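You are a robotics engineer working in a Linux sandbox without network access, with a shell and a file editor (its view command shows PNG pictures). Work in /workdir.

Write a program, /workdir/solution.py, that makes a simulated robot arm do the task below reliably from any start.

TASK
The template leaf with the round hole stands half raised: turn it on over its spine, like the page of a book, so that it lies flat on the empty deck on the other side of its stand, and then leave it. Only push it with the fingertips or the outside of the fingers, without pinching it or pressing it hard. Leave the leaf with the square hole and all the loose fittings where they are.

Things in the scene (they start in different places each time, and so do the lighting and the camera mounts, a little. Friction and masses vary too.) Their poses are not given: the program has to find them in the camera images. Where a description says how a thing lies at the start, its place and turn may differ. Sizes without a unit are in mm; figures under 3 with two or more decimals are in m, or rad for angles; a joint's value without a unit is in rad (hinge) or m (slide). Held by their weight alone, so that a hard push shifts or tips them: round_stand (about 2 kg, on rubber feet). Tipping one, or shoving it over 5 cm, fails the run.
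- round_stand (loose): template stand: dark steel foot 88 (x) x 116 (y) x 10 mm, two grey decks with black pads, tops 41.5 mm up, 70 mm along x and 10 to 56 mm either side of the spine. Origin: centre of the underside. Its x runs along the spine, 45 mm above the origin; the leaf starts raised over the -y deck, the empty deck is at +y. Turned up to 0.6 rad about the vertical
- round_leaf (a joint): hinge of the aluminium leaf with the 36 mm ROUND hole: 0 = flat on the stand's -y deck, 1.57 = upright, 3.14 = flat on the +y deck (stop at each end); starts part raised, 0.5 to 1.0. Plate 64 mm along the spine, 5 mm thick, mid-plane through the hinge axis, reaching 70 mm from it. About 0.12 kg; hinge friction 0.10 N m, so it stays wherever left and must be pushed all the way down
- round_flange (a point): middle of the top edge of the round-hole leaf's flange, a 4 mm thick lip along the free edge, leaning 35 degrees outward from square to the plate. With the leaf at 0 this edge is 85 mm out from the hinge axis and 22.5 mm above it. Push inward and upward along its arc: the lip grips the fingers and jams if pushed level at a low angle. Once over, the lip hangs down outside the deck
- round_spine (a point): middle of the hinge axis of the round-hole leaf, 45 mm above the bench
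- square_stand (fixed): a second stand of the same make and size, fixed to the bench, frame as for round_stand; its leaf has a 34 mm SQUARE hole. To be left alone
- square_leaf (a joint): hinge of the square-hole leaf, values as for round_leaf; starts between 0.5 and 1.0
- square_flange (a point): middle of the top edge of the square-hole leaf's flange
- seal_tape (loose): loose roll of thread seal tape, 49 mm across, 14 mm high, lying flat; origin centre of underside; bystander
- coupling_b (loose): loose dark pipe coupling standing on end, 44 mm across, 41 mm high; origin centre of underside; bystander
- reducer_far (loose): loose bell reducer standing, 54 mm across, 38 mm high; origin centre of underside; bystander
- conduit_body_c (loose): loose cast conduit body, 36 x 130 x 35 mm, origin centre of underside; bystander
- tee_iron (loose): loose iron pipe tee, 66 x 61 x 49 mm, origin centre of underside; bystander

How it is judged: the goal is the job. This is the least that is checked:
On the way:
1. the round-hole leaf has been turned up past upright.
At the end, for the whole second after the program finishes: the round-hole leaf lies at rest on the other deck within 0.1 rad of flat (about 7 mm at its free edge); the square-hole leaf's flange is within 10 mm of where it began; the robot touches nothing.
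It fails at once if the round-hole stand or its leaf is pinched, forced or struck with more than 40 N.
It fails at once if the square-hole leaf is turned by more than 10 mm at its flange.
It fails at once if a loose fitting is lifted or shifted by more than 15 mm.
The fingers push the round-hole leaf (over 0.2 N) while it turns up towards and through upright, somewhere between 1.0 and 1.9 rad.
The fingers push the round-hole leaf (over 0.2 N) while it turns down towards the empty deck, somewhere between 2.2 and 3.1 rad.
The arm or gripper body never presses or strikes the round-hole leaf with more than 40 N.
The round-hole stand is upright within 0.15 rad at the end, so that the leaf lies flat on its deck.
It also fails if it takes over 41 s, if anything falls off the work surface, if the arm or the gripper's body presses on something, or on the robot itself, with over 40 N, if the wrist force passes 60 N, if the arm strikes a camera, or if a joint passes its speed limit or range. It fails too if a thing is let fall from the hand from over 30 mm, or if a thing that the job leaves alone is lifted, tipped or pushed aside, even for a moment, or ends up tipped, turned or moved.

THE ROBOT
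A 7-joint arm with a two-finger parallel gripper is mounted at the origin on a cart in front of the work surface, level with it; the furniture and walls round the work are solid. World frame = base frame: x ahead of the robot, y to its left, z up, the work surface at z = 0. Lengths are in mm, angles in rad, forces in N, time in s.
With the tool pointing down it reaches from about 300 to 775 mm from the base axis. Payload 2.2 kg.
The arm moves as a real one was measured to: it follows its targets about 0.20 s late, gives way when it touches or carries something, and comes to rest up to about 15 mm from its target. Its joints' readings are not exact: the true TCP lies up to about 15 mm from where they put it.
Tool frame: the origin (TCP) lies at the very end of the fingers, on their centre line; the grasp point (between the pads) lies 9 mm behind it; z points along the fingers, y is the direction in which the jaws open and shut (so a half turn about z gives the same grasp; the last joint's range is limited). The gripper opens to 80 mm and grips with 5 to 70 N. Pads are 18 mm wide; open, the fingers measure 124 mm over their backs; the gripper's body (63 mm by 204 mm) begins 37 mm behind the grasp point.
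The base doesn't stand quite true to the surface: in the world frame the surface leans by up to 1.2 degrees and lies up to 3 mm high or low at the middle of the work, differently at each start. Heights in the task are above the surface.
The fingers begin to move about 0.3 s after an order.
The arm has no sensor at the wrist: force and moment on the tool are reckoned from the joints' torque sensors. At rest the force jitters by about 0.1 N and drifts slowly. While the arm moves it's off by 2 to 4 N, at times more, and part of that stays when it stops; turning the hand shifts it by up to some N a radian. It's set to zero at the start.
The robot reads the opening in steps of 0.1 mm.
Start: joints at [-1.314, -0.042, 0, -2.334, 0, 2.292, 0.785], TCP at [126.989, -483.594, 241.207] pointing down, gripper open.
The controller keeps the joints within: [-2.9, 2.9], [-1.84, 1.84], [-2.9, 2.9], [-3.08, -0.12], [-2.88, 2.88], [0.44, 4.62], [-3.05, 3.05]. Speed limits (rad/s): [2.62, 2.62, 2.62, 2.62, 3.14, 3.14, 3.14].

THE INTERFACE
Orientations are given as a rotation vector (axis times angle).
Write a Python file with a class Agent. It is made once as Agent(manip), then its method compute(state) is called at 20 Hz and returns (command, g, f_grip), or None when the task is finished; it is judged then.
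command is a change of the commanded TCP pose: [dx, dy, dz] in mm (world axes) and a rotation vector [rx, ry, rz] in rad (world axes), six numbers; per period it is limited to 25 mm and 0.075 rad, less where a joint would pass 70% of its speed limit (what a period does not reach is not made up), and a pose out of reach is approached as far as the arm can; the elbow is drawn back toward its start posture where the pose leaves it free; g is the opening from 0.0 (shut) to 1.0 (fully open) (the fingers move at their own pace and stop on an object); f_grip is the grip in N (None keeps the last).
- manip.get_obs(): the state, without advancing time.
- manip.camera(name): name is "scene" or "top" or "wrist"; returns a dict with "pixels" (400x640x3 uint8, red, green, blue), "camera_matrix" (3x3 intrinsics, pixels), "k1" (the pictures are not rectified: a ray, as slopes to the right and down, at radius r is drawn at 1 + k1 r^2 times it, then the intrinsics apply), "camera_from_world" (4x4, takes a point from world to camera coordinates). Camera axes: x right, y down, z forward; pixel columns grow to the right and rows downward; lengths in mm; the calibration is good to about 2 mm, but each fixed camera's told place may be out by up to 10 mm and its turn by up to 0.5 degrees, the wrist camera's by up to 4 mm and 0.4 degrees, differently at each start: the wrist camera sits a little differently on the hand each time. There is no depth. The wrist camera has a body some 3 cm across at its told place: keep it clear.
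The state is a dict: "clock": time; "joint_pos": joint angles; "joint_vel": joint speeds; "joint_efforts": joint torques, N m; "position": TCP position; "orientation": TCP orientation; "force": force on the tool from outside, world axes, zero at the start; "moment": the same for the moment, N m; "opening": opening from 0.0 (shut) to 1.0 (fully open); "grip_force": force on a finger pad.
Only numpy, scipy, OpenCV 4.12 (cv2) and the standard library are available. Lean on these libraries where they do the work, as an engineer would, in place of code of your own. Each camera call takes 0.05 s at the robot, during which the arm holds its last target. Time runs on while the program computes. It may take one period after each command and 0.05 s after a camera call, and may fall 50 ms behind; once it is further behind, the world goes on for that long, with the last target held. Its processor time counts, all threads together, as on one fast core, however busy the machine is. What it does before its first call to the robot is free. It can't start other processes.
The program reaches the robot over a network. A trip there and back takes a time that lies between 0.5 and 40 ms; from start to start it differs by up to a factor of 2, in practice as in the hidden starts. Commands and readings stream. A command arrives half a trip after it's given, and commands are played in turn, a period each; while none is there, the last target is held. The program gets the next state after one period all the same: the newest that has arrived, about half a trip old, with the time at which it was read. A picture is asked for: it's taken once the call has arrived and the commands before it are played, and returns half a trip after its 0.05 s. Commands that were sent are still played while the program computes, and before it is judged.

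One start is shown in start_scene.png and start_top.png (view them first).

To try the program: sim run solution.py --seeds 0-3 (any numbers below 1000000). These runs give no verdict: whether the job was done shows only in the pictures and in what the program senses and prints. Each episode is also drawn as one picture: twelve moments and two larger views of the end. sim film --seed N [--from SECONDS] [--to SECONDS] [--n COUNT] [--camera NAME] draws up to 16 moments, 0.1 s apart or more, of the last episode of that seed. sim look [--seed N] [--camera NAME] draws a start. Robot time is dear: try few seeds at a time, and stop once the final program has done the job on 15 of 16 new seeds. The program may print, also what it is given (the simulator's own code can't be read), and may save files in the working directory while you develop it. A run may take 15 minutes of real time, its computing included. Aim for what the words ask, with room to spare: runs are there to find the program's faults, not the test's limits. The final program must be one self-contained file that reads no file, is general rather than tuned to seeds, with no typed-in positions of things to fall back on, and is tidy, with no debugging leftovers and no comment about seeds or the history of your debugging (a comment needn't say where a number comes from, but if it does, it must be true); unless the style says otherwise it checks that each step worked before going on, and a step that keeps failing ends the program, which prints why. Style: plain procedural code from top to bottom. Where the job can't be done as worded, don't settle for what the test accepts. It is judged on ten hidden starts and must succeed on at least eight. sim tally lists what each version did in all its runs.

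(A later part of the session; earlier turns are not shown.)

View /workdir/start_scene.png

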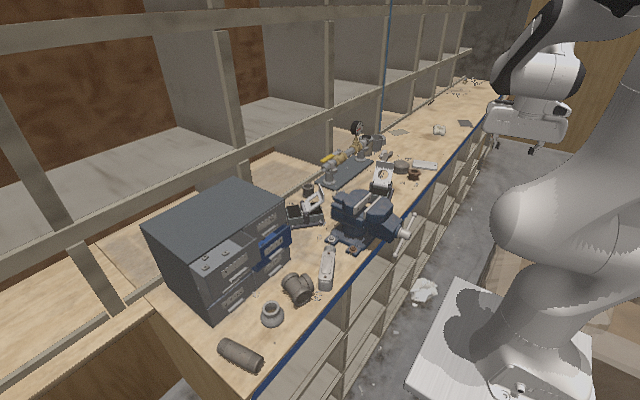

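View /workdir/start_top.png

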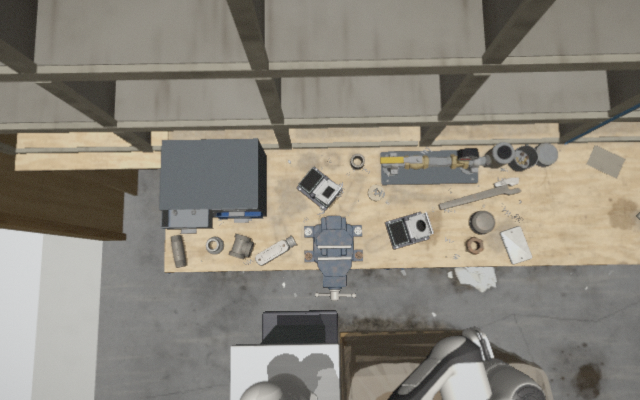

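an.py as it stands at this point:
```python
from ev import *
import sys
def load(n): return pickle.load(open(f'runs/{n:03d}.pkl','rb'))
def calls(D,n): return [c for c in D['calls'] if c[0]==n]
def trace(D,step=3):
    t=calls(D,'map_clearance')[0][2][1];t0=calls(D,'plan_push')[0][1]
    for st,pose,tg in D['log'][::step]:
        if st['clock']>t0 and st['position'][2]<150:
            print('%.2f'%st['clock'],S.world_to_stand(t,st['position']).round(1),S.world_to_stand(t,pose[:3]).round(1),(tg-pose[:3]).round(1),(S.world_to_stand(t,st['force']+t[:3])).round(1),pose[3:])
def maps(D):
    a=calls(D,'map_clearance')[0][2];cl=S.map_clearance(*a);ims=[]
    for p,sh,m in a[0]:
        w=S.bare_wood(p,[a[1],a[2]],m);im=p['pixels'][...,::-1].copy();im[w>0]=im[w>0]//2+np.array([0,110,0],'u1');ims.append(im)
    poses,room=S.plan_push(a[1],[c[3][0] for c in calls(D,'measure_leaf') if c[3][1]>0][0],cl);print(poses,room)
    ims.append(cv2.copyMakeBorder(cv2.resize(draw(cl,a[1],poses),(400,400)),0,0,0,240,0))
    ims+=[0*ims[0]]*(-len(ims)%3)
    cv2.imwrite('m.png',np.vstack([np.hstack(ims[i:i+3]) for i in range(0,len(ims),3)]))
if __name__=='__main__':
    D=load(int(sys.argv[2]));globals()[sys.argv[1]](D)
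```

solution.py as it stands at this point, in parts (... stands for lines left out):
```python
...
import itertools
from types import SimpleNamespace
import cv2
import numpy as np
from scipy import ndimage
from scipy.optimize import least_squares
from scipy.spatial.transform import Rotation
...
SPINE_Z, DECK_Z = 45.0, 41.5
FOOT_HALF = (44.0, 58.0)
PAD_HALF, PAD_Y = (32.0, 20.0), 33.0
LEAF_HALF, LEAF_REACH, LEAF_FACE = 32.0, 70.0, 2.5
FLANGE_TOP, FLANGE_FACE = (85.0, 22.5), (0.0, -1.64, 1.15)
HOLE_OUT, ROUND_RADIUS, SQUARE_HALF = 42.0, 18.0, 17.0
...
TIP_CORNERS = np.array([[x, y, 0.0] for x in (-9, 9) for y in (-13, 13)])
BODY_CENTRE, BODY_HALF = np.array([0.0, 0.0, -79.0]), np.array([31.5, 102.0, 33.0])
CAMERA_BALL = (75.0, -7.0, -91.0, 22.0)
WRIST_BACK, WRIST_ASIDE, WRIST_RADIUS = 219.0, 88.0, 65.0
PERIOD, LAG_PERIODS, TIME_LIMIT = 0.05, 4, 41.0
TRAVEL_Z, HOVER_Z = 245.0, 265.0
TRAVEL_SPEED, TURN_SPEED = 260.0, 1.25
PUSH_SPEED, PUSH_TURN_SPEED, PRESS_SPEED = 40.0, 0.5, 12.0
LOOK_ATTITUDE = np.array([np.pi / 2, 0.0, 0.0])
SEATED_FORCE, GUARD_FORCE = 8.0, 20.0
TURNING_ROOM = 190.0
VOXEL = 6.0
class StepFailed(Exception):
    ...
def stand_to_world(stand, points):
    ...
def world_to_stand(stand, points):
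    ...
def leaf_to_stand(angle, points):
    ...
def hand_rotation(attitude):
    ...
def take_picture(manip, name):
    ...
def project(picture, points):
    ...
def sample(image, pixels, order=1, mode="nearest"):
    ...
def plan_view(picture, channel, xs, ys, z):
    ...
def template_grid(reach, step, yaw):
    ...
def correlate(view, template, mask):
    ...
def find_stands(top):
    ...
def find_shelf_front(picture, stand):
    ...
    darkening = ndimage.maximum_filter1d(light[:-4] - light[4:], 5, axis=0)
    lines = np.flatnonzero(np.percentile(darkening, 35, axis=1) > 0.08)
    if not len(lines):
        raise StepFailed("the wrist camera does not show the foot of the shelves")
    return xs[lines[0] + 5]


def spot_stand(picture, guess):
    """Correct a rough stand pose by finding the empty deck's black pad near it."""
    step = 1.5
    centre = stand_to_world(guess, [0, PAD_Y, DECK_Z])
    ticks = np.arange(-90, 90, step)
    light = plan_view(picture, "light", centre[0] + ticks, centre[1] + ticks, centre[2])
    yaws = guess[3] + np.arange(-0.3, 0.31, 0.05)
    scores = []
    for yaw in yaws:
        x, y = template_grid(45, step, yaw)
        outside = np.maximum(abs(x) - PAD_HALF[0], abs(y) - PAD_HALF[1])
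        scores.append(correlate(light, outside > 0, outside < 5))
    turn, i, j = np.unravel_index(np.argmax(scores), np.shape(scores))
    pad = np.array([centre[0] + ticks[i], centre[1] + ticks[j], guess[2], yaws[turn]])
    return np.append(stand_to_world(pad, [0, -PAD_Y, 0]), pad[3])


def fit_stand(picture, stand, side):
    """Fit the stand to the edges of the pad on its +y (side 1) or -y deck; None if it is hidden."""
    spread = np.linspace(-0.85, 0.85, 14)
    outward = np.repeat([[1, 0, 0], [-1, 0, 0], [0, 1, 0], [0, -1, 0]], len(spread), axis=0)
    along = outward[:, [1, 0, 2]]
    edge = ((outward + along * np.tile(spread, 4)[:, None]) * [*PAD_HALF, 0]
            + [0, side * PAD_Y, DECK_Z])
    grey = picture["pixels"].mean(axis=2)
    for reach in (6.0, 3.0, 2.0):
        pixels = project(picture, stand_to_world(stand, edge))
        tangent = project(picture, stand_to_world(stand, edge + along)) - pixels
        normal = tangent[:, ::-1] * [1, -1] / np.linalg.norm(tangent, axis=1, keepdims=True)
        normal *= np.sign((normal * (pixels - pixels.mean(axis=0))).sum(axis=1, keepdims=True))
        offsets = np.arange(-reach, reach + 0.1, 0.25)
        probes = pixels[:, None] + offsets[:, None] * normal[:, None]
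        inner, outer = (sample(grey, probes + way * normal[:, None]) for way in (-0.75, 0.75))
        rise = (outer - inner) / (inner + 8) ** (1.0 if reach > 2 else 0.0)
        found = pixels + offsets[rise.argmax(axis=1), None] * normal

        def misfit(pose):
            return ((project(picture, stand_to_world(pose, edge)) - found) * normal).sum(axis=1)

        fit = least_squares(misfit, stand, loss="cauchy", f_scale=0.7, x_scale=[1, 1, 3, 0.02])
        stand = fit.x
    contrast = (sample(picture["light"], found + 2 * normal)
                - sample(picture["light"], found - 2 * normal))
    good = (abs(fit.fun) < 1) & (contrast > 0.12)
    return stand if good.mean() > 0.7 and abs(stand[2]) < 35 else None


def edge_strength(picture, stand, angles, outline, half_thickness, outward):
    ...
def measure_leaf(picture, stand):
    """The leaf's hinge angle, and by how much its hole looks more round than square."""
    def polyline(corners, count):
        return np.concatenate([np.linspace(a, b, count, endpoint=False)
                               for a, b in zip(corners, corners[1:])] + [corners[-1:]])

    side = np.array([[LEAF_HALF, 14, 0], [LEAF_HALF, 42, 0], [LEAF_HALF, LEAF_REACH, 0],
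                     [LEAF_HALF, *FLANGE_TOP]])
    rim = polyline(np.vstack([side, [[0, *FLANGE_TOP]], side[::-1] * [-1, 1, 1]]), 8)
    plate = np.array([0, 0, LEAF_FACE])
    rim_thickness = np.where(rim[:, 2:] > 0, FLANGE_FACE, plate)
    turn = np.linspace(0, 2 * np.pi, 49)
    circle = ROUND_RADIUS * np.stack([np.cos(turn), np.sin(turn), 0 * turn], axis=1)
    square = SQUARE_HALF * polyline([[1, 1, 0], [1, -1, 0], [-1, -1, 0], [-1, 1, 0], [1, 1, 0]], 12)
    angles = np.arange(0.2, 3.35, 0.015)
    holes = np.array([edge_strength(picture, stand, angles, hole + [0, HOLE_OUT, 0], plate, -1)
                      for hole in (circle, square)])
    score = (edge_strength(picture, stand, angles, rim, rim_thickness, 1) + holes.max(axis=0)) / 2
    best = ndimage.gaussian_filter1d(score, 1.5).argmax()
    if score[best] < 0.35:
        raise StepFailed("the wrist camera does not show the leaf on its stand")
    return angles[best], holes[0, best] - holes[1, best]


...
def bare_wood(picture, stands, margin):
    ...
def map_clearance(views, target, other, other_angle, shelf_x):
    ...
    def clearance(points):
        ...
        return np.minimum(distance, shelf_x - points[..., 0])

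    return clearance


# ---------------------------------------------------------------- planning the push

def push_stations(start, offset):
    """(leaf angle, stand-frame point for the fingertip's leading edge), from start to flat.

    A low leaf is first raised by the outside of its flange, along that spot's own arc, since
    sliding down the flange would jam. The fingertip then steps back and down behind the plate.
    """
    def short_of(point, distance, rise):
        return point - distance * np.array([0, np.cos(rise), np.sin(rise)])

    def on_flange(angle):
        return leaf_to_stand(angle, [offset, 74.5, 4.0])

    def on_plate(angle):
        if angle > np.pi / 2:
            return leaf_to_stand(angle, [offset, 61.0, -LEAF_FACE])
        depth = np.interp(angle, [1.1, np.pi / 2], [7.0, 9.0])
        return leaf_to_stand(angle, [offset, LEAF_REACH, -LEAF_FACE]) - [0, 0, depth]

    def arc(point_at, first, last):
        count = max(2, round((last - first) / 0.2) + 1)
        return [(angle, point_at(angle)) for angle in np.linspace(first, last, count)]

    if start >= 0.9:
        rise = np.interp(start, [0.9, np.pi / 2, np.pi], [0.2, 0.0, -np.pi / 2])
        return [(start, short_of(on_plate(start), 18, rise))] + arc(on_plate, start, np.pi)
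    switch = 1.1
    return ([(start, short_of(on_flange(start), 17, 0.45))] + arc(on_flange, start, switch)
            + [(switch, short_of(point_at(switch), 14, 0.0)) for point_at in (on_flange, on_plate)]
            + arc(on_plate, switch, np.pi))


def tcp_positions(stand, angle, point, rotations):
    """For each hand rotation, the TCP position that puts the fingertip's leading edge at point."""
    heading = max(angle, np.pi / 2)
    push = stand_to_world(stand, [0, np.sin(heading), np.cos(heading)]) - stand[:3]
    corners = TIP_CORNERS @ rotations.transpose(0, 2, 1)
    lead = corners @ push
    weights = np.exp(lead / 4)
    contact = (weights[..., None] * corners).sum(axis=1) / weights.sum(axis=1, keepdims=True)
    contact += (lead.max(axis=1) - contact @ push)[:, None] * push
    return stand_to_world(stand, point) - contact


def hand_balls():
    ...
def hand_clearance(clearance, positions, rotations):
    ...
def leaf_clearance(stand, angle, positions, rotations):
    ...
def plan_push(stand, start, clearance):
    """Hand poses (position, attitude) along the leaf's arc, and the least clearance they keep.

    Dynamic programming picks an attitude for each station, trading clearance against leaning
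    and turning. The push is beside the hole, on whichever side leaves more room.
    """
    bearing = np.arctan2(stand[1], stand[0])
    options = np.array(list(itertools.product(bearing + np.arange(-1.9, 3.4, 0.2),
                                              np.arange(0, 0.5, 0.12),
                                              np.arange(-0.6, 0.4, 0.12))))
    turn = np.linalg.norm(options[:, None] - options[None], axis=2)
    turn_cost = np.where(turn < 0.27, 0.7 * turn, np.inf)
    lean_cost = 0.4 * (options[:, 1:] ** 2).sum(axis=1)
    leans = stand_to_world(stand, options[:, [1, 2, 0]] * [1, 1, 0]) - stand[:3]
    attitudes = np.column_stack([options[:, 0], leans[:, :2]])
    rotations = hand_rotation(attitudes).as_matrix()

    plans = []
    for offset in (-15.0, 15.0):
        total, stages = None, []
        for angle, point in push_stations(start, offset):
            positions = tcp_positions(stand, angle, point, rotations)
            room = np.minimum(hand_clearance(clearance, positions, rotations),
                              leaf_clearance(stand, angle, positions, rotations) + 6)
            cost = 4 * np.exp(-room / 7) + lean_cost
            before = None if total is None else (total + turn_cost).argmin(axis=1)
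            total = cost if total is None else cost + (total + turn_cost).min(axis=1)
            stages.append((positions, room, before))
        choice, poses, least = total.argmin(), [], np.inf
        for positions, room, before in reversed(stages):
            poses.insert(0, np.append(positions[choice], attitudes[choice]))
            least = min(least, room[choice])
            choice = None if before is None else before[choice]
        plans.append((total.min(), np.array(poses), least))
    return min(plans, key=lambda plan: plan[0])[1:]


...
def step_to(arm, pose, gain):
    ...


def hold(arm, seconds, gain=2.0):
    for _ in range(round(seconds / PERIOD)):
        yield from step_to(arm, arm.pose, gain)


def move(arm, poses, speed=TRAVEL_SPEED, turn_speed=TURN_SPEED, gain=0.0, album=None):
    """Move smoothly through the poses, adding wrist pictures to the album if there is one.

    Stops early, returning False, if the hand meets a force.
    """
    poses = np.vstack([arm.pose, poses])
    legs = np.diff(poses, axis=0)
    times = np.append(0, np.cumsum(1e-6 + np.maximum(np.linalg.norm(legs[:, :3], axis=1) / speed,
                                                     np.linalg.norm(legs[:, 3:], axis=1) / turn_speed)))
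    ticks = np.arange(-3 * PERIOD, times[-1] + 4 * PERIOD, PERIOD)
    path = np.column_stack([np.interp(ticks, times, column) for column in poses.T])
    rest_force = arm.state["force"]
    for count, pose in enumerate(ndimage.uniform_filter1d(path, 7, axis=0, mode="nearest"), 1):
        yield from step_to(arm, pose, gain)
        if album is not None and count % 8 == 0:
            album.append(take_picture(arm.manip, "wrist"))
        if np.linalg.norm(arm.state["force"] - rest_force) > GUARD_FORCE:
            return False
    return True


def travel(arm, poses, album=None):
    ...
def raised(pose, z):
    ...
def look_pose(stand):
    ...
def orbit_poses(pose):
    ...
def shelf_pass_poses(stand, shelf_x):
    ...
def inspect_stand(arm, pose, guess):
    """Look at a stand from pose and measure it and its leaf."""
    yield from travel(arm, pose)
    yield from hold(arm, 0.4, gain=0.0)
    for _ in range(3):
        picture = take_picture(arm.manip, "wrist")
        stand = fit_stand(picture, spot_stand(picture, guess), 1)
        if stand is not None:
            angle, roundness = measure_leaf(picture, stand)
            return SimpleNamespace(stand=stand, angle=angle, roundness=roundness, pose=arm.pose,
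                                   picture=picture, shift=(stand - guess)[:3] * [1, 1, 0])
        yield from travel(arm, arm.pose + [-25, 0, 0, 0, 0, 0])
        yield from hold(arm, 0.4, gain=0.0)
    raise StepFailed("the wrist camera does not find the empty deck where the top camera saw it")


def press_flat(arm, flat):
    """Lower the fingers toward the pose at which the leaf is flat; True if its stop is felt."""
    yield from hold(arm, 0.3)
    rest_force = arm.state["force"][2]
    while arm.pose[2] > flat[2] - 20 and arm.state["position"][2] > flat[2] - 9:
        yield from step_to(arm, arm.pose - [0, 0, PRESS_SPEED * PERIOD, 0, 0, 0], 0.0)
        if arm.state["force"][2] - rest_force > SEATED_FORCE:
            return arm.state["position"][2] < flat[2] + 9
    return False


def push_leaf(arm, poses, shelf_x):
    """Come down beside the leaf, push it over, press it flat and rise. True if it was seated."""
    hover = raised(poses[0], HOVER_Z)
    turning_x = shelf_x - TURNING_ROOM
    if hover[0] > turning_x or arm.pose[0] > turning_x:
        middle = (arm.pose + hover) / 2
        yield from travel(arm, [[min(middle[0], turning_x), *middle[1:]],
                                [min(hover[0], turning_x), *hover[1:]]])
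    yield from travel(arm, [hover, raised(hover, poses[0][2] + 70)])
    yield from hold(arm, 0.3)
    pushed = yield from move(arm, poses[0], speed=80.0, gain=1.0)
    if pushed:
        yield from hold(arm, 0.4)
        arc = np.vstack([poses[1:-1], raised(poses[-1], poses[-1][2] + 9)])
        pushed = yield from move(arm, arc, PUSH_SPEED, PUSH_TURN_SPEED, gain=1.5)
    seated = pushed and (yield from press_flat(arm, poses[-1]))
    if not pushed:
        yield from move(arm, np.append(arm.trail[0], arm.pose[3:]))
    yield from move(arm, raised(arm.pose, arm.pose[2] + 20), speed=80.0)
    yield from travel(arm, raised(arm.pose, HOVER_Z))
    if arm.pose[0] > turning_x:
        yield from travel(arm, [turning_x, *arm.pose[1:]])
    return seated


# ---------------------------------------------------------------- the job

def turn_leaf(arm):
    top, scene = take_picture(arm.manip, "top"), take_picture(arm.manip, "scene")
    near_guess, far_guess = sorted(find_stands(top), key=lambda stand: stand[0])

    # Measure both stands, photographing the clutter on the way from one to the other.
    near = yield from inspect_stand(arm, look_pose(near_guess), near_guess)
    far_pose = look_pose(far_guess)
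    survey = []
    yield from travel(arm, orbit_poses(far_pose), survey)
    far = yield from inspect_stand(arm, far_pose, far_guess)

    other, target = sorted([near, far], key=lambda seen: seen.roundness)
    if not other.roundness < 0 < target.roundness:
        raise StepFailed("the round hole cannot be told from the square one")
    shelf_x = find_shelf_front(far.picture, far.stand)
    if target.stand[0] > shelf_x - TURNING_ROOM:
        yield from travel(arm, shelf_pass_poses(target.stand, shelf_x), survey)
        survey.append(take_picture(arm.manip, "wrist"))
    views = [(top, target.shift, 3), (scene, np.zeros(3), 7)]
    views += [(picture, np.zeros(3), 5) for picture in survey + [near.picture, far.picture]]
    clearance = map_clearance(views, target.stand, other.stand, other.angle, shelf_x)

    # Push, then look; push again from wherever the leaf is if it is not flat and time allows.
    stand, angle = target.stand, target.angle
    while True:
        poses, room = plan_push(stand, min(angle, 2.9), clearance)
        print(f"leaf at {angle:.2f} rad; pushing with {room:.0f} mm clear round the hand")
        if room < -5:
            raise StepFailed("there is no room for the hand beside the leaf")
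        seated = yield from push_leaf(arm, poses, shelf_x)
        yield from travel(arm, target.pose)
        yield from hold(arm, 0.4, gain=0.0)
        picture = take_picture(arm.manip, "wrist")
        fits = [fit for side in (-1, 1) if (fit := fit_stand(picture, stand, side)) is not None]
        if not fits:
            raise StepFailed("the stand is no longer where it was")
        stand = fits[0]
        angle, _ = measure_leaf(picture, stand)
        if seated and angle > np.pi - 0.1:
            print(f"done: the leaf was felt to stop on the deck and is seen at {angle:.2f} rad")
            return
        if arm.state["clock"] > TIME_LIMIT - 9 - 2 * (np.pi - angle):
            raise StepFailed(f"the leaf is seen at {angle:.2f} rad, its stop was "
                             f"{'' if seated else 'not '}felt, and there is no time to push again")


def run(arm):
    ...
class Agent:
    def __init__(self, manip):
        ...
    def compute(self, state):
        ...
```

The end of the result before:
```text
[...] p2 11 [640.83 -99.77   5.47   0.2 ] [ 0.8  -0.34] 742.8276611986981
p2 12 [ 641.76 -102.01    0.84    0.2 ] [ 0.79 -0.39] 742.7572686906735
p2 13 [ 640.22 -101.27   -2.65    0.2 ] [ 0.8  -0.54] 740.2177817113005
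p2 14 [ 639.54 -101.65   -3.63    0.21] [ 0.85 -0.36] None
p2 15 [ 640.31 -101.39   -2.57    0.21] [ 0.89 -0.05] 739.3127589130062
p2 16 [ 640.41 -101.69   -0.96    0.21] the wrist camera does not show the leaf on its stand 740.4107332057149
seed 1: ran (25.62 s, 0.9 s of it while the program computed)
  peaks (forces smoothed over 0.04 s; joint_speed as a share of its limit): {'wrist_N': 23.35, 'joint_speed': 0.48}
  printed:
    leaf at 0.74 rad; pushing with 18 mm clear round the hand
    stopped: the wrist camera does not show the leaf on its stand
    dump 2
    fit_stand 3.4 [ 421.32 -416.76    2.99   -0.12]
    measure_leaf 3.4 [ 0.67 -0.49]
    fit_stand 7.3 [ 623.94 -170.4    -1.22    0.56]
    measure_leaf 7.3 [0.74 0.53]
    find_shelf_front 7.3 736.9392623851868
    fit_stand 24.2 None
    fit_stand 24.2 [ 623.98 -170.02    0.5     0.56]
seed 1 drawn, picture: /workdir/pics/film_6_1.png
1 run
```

```bash
cd /workdir; python3 an.py trace 2; python3 an.py maps 2; sim film --seed 1 --from 14 --to 23 --n 16 --camera wrist
```

View /workdir/pics/film_6_1.png

View /workdir/m.png

```text
14.12 [-15.4 -77.6 147. ] [-16.2 -77.1 124.2] [ 3.3 -1.9  0.6] [0.6 1.  1.2] [-0.97  0.26 -0.41]
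14.28 [-16.  -77.1 133.8] [-16.2 -77.1 112.2] [ 3.4 -1.9  0.6] [0.1 1.3 1. ] [-0.97  0.26 -0.41]
14.43 [-16.6 -76.2 120.3] [-16.2 -77.1 100.5] [ 3.8 -2.1  1. ] [ 0.7  0.6 -0.2] [-0.97  0.26 -0.41]
14.57 [-17.3 -75.3 108.1] [-16.2 -77.1  92.8] [ 4.4 -2.3  1.1] [1.2 0.6 0.5] [-0.97  0.26 -0.41]
14.72 [-17.8 -74.3  97.8] [-16.2 -77.1  90.2] [ 5.  -2.7  0.9] [1.  0.3 0.9] [-0.97  0.26 -0.41]
14.88 [-17.7 -74.2  91.6] [-16.2 -77.1  90.2] [ 6.8 -3.7  0.8] [0.9 1.3 0.2] [-0.97  0.26 -0.41]
15.03 [-16.7 -75.8  90.3] [-16.2 -77.1  90.2] [ 6.3 -3.6  0.8] [0.1 0.6 0.5] [-0.97  0.26 -0.41]
15.18 [-16.1 -77.1  91. ] [-16.2 -77.1  90.2] [ 5.6 -3.2  0.4] [-0.3  0.5  0.8] [-0.97  0.26 -0.41]
15.32 [-16.  -77.2  91.3] [-16.6 -75.9  90.7] [ 5.6 -3.2 -0. ] [-0.2  0.6  0.1] [-0.95  0.25 -0.4 ]
15.47 [-16.3 -77.3  91.1] [-17.6 -73.   92.1] [ 5.6 -3.  -0.1] [-0.2  0.3  0.3] [-0.9   0.24 -0.37]
15.62 [-16.8 -77.3  90.8] [-19.1 -68.8  94. ] [ 4.9 -2.1  0.4] [-0.5  0.5 -0.5] [-0.84  0.22 -0.34]
15.78 [-16.  -76.   90.2] [-20.2 -64.5  96.3] [ 2.9 -1.1  1.7] [ 0.1  1.1 -0.3] [-0.79  0.19 -0.3 ]
15.93 [-13.8 -73.6  89.8] [-20.8 -60.1  99.6] [-0.4 -0.8  3.8] [ 0.2  1.8 -0.1] [-0.77  0.17 -0.26]
16.07 [-13.7 -69.4  91.4] [-20.9 -55.6 103.4] [-2.9 -0.6  5.5] [ 0.5 -0.3  0.6] [-0.77  0.14 -0.23]
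16.23 [-15.6 -64.   96.4] [-20.9 -50.7 106.9] [-3.8 -0.2  6. ] [1.  0.4 0.4] [-0.77  0.13 -0.21]
16.38 [-16.3 -58.6 102.9] [-20.9 -46.1 109.7] [-4.9  0.   5.4] [ 1.1 -1.8 -0.8] [-0.77  0.13 -0.2 ]
16.52 [-16.6 -54.1 106.9] [-20.9 -45.7 111.4] [-6.3  0.7  5.3] [ 2.6 -0.9 -0.5] [-0.77  0.13 -0.2 ]
16.68 [-17.  -50.5 109.5] [-20.9 -50.1 111.8] [-7.6  1.3  5.5] [ 2.1 -0.2  0.2] [-0.77  0.13 -0.2 ]
16.82 [-18.8 -49.9 111. ] [-20.9 -54.8 110.1] [-7.5  1.4  5.5] [1.2 0.7 0.5] [-0.77  0.13 -0.2 ]
16.98 [-21.2 -50.6 110.8] [-20.9 -57.6 105.9] [-5.6  0.3  5.6] [1.1 1.2 0.2] [-0.77  0.13 -0.2 ]
17.12 [-23.4 -51.7 110.4] [-20.9 -58.6 100.8] [-3.3 -0.7  4.6] [1.6 1.8 0.9] [-0.76  0.13 -0.2 ]
17.27 [-25.  -52.1 109. ] [-21.  -57.4  98. ] [-1.  -1.6  2.1] [1.5 1.8 1.9] [-0.73  0.14 -0.17]
17.43 [-25.5 -51.5 104.6] [-21.2 -54.2  97.4] [ 1.1 -2.6  1. ] [1.5 0.1 2.3] [-0.68  0.15 -0.13]
17.57 [-24.9 -52.2 102.4] [-21.3 -50.6  97.2] [ 1.6 -2.3 -0. ] [1.1 0.2 2.4] [-0.62  0.16 -0.08]
17.73 [-24.9 -52.5 102.4] [-21.4 -46.4  97.7] [ 1.6 -0.7 -1.3] [ 2.2 -0.9  1.5] [-0.58  0.16 -0.05]
17.88 [-24.7 -52.6 102.4] [-21.5 -41.3  99.2] [ 0.9  1.4 -2.5] [ 1.8 -2.6  3.3] [-0.57  0.17 -0.04]
18.02 [-24.3 -51.3 103.2] [-21.5 -35.6 101. ] [-0.1  3.9 -3.6] [-0.7 -3.4  4.6] [-0.57  0.17 -0.04]
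18.18 [-24.  -50.8 103.4] [-21.5 -29.7 102.3] [-2.1  7.9 -3.8] [-2.7 -5.2  6.2] [-0.57  0.17 -0.04]
18.32 [-23.8 -49.3 104.2] [-21.4 -23.8 103.1] [-4.5 11.9 -4.1] [-4.1 -7.1  8. ] [-0.57  0.17 -0.04]
18.48 [-23.6 -43.2 107.6] [-21.4 -17.8 103.6] [-6.  15.2 -6. ] [-4.3 -6.9  9.3] [-0.57  0.17 -0.04]
18.62 [-23.3 -33.6 111.9] [-21.3 -11.8 103.6] [-6.4 16.9 -9.3] [-3.6 -6.1 11.3] [-0.57  0.17 -0.04]
18.77 [-22.9 -23.3 114.7] [-21.1  -5.9 103.2] [ -6.3  17.1 -12.8] [-3.7 -4.8 13.5] [-0.57  0.17 -0.04]
18.93 [-22.7 -14.6 116. ] [-20.9  -0.  102.4] [ -6.   17.1 -16.1] [-4.3 -3.7 18.2] [-0.57  0.16 -0.04]
19.07 [-22.5  -6.7 116.4] [-20.6   4.8 101.5] [ -5.7  16.4 -19.5] [-5.1 -2.3 19.9] [-0.55  0.15 -0.03]
19.23 [-22.1   1.6 116. ] [-20.7   2.3 101.9] [ -5.6  15.  -13.5] [-5.5  0.6 21.8] [-0.55  0.15 -0.03]
19.38 [-22.   9. 115.] [-20.9  -1.4 102.5] [ -5.6  15.  -13.5] [-3.7  2.5 17.8] [-0.55  0.15 -0.03]
19.52 [-22.   10.4 114.7] [-21.   -3.9 103. ] [ -5.6  15.  -13.5] [-4.   2.5 17.8] [-0.55  0.15 -0.03]
19.68 [-22.   10.4 114.7] [-21.   -3.9 106.4] [ -5.6  15.  -13.5] [-3.5  3.2 17.9] [-0.55  0.15 -0.03]
19.82 [-22.   10.3 114.8] [-21.   -3.9 114.4] [ -5.6  15.  -13.5] [-3.   2.5 15.2] [-0.55  0.15 -0.03]
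19.98 [-21.9  10.3 115. ] [-21.   -3.9 121.3] [ -5.6  15.  -13.5] [-1.8  1.3 10.9] [-0.55  0.15 -0.03]
20.12 [-21.9  10.2 115.1] [-21.   -3.9 123. ] [ -5.6  15.  -13.5] [-0.9  0.7  7.6] [-0.55  0.15 -0.03]
20.27 [-21.9  10.2 115.1] [-21.   -3.9 128.5] [ -5.6  15.  -13.5] [-0.6  0.6  6.9] [-0.55  0.15 -0.03]
20.43 [-21.9  10.2 115.3] [-21.   -3.9 150.8] [ -5.6  15.  -13.5] [ 0.6 -0.4  2.5] [-0.55  0.15 -0.03]
20.57 [-20.6  10.  118.1] [-21.   -3.9 188. ] [ -5.6  15.  -13.5] [ 2.  -0.5 -1.8] [-0.55  0.15 -0.03]
20.73 [-17.3   9.4 137.3] [-21.   -3.9 227. ] [ -5.6  15.  -13.5] [ 1.6  1.3 -1.3] [-0.55  0.15 -0.03]
[[ 651.59 -244.2    88.97   -0.97    0.26   -0.41]
 [ 640.8  -235.66   94.82   -0.77    0.19   -0.3 ]
 [ 635.06 -227.02  104.03   -0.77    0.13   -0.2 ]
 [ 628.79 -217.12  110.54   -0.77    0.13   -0.2 ]
 [ 636.28 -228.94  110.54   -0.77    0.13   -0.2 ]
 [ 638.29 -232.11   96.58   -0.77    0.13   -0.2 ]
 [ 631.25 -222.01   95.73   -0.57    0.17   -0.04]
 [ 624.23 -210.92  100.48   -0.57    0.17   -0.04]
 [ 616.74 -199.11  102.45   -0.57    0.17   -0.04]
 [ 609.94 -187.93  102.41   -0.57    0.17   -0.04]
 [ 603.78 -177.13  100.29   -0.57    0.17   -0.04]
 [ 599.13 -168.25   97.62   -0.37    0.      0.  ]
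 [ 595.44 -158.77   90.83   -0.17    0.      0.  ]
 [ 590.1  -150.32   82.42    0.03   -0.06    0.1 ]
 [ 584.65 -143.57   72.09    0.03   -0.06    0.1 ]
 [ 580.02 -136.92   60.18    0.03   -0.06    0.1 ]
 [ 576.66 -129.5    48.      0.03   -0.06    0.1 ]] 18.116566931975285
picture: /workdir/pics/part_0_1.png
```

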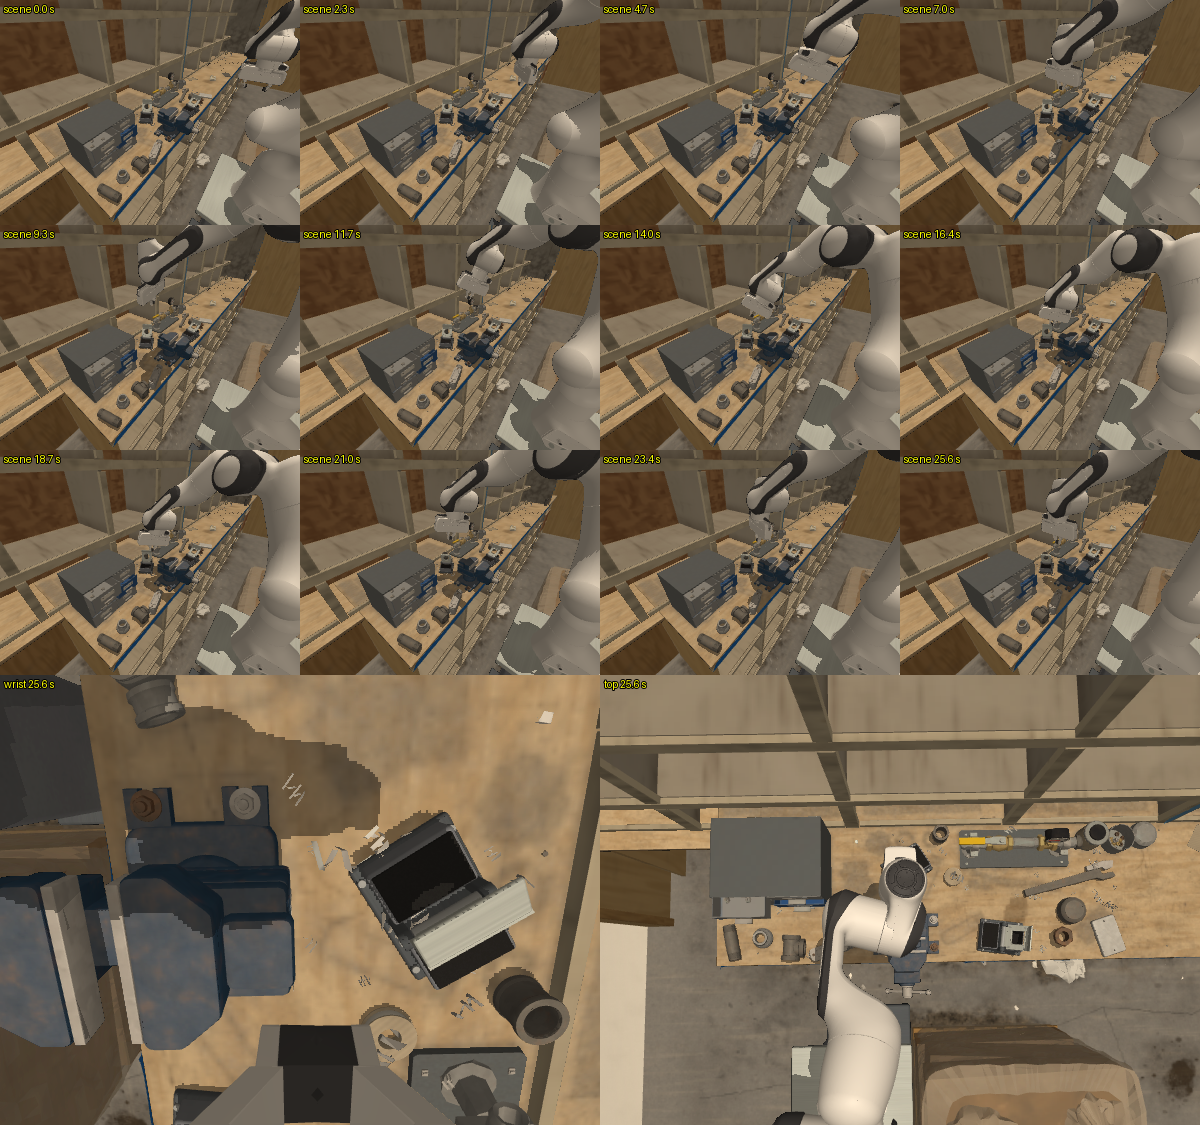

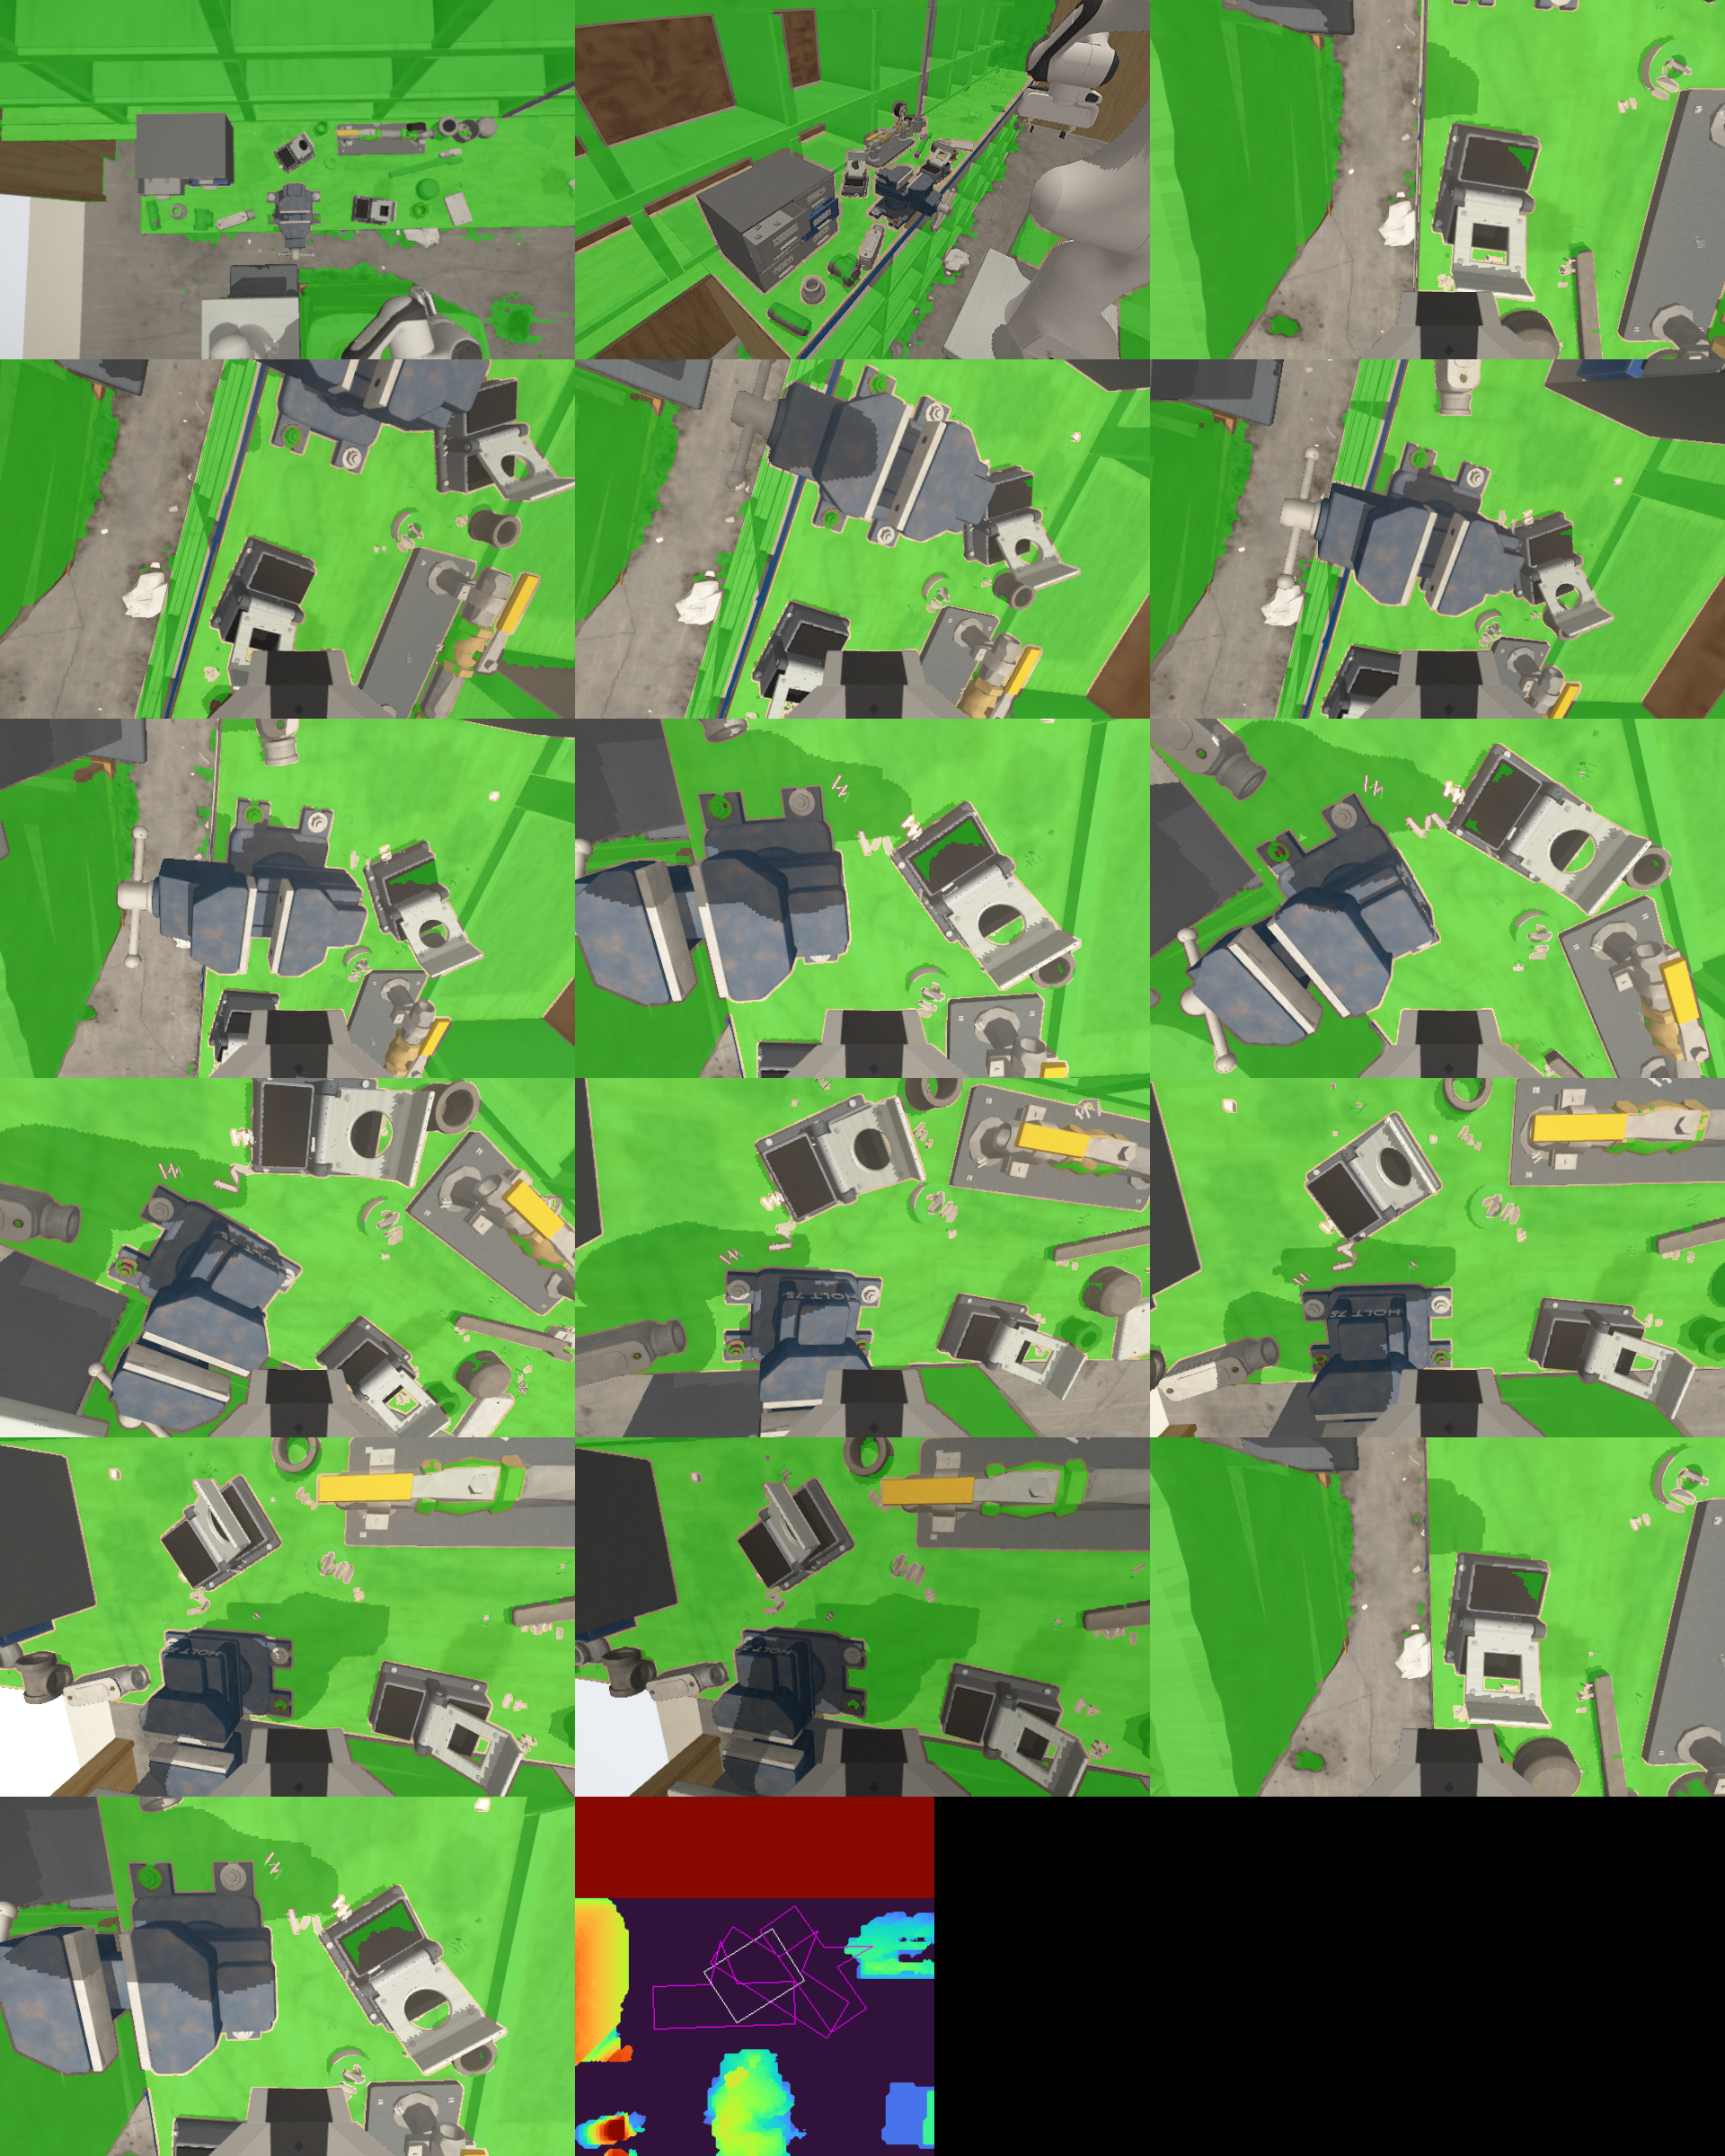

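```bash
cd /workdir; python3 - <<'E'
s=open('solution.py').read()
def rep(a,b):
    global s
    assert a in s,a
    s=s.replace(a,b)
rep('''    """(leaf angle, stand-frame point for the fingertip's leading edge), from start to flat.

    A low leaf is first raised by the outside of its flange, along that spot's own arc, since
    sliding down the flange would jam. The fingertip then steps back and down behind the plate.
    """''','''    """The strokes that turn the leaf from start to flat, each beginning just short of the leaf.

    A stroke is a list of (leaf angle, stand-frame point for the fingertip's leading edge). A low
    leaf is first raised by the outside of its flange, along that spot's own arc, since sliding
    down the flange would jam. The last stroke is against the back of the plate.
    """''')
rep('def push_stations','def push_strokes')
a=s.index('    if start >= 0.9:');b=s.index('def tcp_positions')
s=s[:a]+'''    strokes = []
    if start < 0.9:
        strokes.append([(start, short_of(on_flange(start), 17, 0.45))] + arc(on_flange, start, 1.1))
        start = 1.1
    rise = np.interp(start, [0.9, 1.1, np.pi / 2, np.pi], [0.2, 0.05, 0.0, -np.pi / 2])
    return strokes + [[(start, short_of(on_plate(start), 20, rise))] + arc(on_plate, start, np.pi)]


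'''+s[b:]
rep('''"""Hand poses (position, attitude) along the leaf's arc, and the least clearance they keep.''','''"""The hand poses (position, attitude) of each stroke, and the least clearance they keep.''')
rep('''        total, stages = None, []
        for angle, point in push_stations(start, offset):''','''        strokes = push_strokes(start, offset)
        total, stages = None, []
        for angle, point in itertools.chain(*strokes):''')
rep('''        plans.append((total.min(), np.array(poses), least))''','''        ends = np.cumsum([len(stroke) for stroke in strokes])
        plans.append((total.min(), np.split(np.array(poses), ends[:-1]), least))''')
rep('-15, 15)\n    target','-11, 11)\n    target')
rep('''def move(arm''','''def settle(arm):
    """Hold the pose until the arm, whose joints stick, has come to it. False if it does not."""
    yield from hold(arm, 0.25)
    for _ in range(30):
        if np.linalg.norm(arm.state["position"] - arm.pose[:3]) < 3:
            return True
        yield from step_to(arm, arm.pose, 2.5)
    return np.linalg.norm(arm.state["position"] - arm.pose[:3]) < 6


def move(arm''')
a=s.index('def push_leaf');b=s.index('# ---------------------------------------------------------------- the job')
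s=s[:a]+'''def make_strokes(arm, strokes):
    """Make the strokes and press the leaf flat. False if the hand is held up or feels no stop."""
    for stroke in strokes:
        if not ((yield from move(arm, stroke[0], speed=80.0, gain=1.0)) and (yield from settle(arm))):
            return False
        arc = stroke[1:].copy()
        if stroke is strokes[-1]:
            arc[-1, 2] += 9
        if not (yield from move(arm, arc, PUSH_SPEED, PUSH_TURN_SPEED, gain=1.5)):
            return False
        yield from hold(arm, 0.25)
    return (yield from press_flat(arm, strokes[-1][-1]))


def push_leaf(arm, strokes, turning_x):
    """Come down beside the leaf, turn it and rise again. True if it was felt to lie flat.

    The hand makes its large turns no further out than turning_x, clear of the shelves.
    """
    first = strokes[0][0]
    hover = raised(first, HOVER_Z)
    way_in = [hover, raised(first, first[2] + 70)]
    if max(hover[0], arm.pose[0]) > turning_x:
        way_in[:0] = [[min(pose[0], turning_x), *pose[1:]] for pose in ((arm.pose + hover) / 2, hover)]
    yield from travel(arm, way_in)
    yield from hold(arm, 0.2)
    seated = yield from make_strokes(arm, strokes)

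    arm.trim = np.zeros(3)
    touching = np.append(arm.state["position"], arm.pose[3:])
    yield from move(arm, raised(touching, touching[2] + 20), speed=100.0, guard=np.inf)
    hover = raised(arm.pose, HOVER_Z)
    yield from travel(arm, [hover, [min(hover[0], turning_x), *hover[1:]]])
    return seated


def inspect_result(arm, stand, turning_x):
    """Look at the stand again, a little from the side; its pose and its leaf's angle."""
    for aside in (0, 60):
        yield from travel(arm, [min(stand[0] - 100, turning_x), stand[1] + np.sign(arm.pose[3]) * aside,
                                TRAVEL_Z, *(np.copysign(1, arm.pose[3]) * LOOK_ATTITUDE)])
        yield from hold(arm, 0.3, gain=0.0)
        picture = take_picture(arm.manip, "wrist")
        for side in (-1, 1):
            fitted = fit_stand(picture, spot_stand(picture, stand, side), side)
            if fitted is not None and (leaf := measure_leaf(picture, fitted)):
                return fitted, leaf[0]
    raise StepFailed("the wrist camera does not show the leaf after the push")


'''+s[b:]
rep('''    yield from hold(arm, 0.3)
    rest_force = arm.state["force"][2]''','''    rest_force = arm.state["force"][2]''')
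rep('gain=0.0, album=None):','gain=0.0, album=None,\n         guard=GUARD_FORCE):');rep('> GUARD_FORCE:','> guard:')
rep('def spot_stand(picture, guess):','def spot_stand(picture, guess, side):')
rep('''finding the empty deck's black pad near it.''','''finding the black pad of its +y (side 1) or -y deck.''')
rep('[0, PAD_Y, DECK_Z])','[0, side * PAD_Y, DECK_Z])');rep('[0, -PAD_Y, 0]','[0, -side * PAD_Y, 0]')
rep('''    if score[best] < 0.35:
        raise StepFailed("the wrist camera does not show the leaf on its stand")
    return angles[best], holes[0, best] - holes[1, best]''','''    return (angles[best], holes[0, best] - holes[1, best]) if score[best] > 0.35 else None''')
rep('''more round than square."""''','''more round than square; or None."""''')
rep('''spot_stand(picture, guess), 1)
        if stand is not None:
            angle, roundness = measure_leaf(picture, stand)
            return SimpleNamespace(stand=stand, angle=angle, roundness=roundness, pose=arm.pose,
                                   picture=picture, shift=(stand - guess)[:3] * [1, 1, 0])''','''spot_stand(picture, guess, 1), 1)
        if stand is not None and (leaf := measure_leaf(picture, stand)):
            return SimpleNamespace(stand=stand, angle=leaf[0], roundness=leaf[1], picture=picture,
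                                   shift=(stand - guess)[:3] * [1, 1, 0])''')
rep('does not find the empty deck where the top camera saw it','does not show a stand where the top camera saw one')
rep('''    if target.stand[0] > shelf_x - TURNING_ROOM:''','''    turning_x = shelf_x - TURNING_ROOM
    if target.stand[0] > turning_x:''')
rep('poses, room = plan_push','strokes, room = plan_push')
a=s.index('        seated = yield from push_leaf');b=s.index('            print(f"done')
s=s[:a]+'''        seated = yield from push_leaf(arm, strokes, turning_x)
        stand, angle = yield from inspect_result(arm, stand, turning_x)
        if seated and angle > np.pi - 0.2:
'''+s[b:]
rep('''        survey.append(take_picture(arm.manip, "wrist"))
''','')
open('solution.py','w').write(s)
for f in ('an.py',):
    t=open(f).read().replace("if c[3][1]>0][0],cl);","if c[3] and c[3][1]>0][0],cl);poses=np.vstack(poses);");open(f,'w').write(t)
E
cat solution.py hook.py > dev.py; sim run dev.py --seeds 1,6 || true
```

```text
seed 1: ran (28.96 s, 0.86 s of it while the program computed)
  peaks (forces smoothed over 0.04 s; joint_speed as a share of its limit): {'wrist_N': 17.78, 'joint_speed': 0.48}
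  printed:
    leaf at 0.74 rad; pushing with 18 mm clear round the hand
    done: the leaf was felt to stop on the deck and is seen at 3.04 rad
    dump 3
    fit_stand 3.4 [ 421.32 -416.76    2.99   -0.12]
    measure_leaf 3.4 [ 0.67 -0.49]
    fit_stand 7.3 [ 623.94 -170.4    -1.22    0.56]
    measure_leaf 7.3 [0.74 0.53]
    find_shelf_front 7.3 736.9392623851868
    fit_stand 27.5 [ 622.93 -170.97   -0.58    0.56]
    measure_leaf 27.5 [3.04 0.66]
seed 6: ran (28.54 s, 0.81 s of it while the program computed)
  peaks (forces smoothed over 0.04 s; joint_speed as a share of its limit): {'wrist_N': 8.51, 'joint_speed': 0.51}
  printed:
    leaf at 0.76 rad; pushing with 22 mm clear round the hand
    done: the leaf was felt to stop on the deck and is seen at 3.08 rad
    dump 4
    fit_stand 3.4 [ 465.49 -379.28    4.2    -0.68]
    measure_leaf 3.4 [ 0.76 -0.39]
    fit_stand 7.2 [ 591.42 -218.46    3.05    0.26]
    measure_leaf 7.2 [0.76 0.61]
    find_shelf_front 7.2 738.4204711161278
    fit_stand 27.1 [ 589.56 -219.21    4.62    0.25]
    measure_leaf 27.1 [3.08 0.65]
seed 1 drawn, picture: /workdir/pics/film_8_1.png
seed 6 drawn, picture: /workdir/pics/film_8_6.png
2 run
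```

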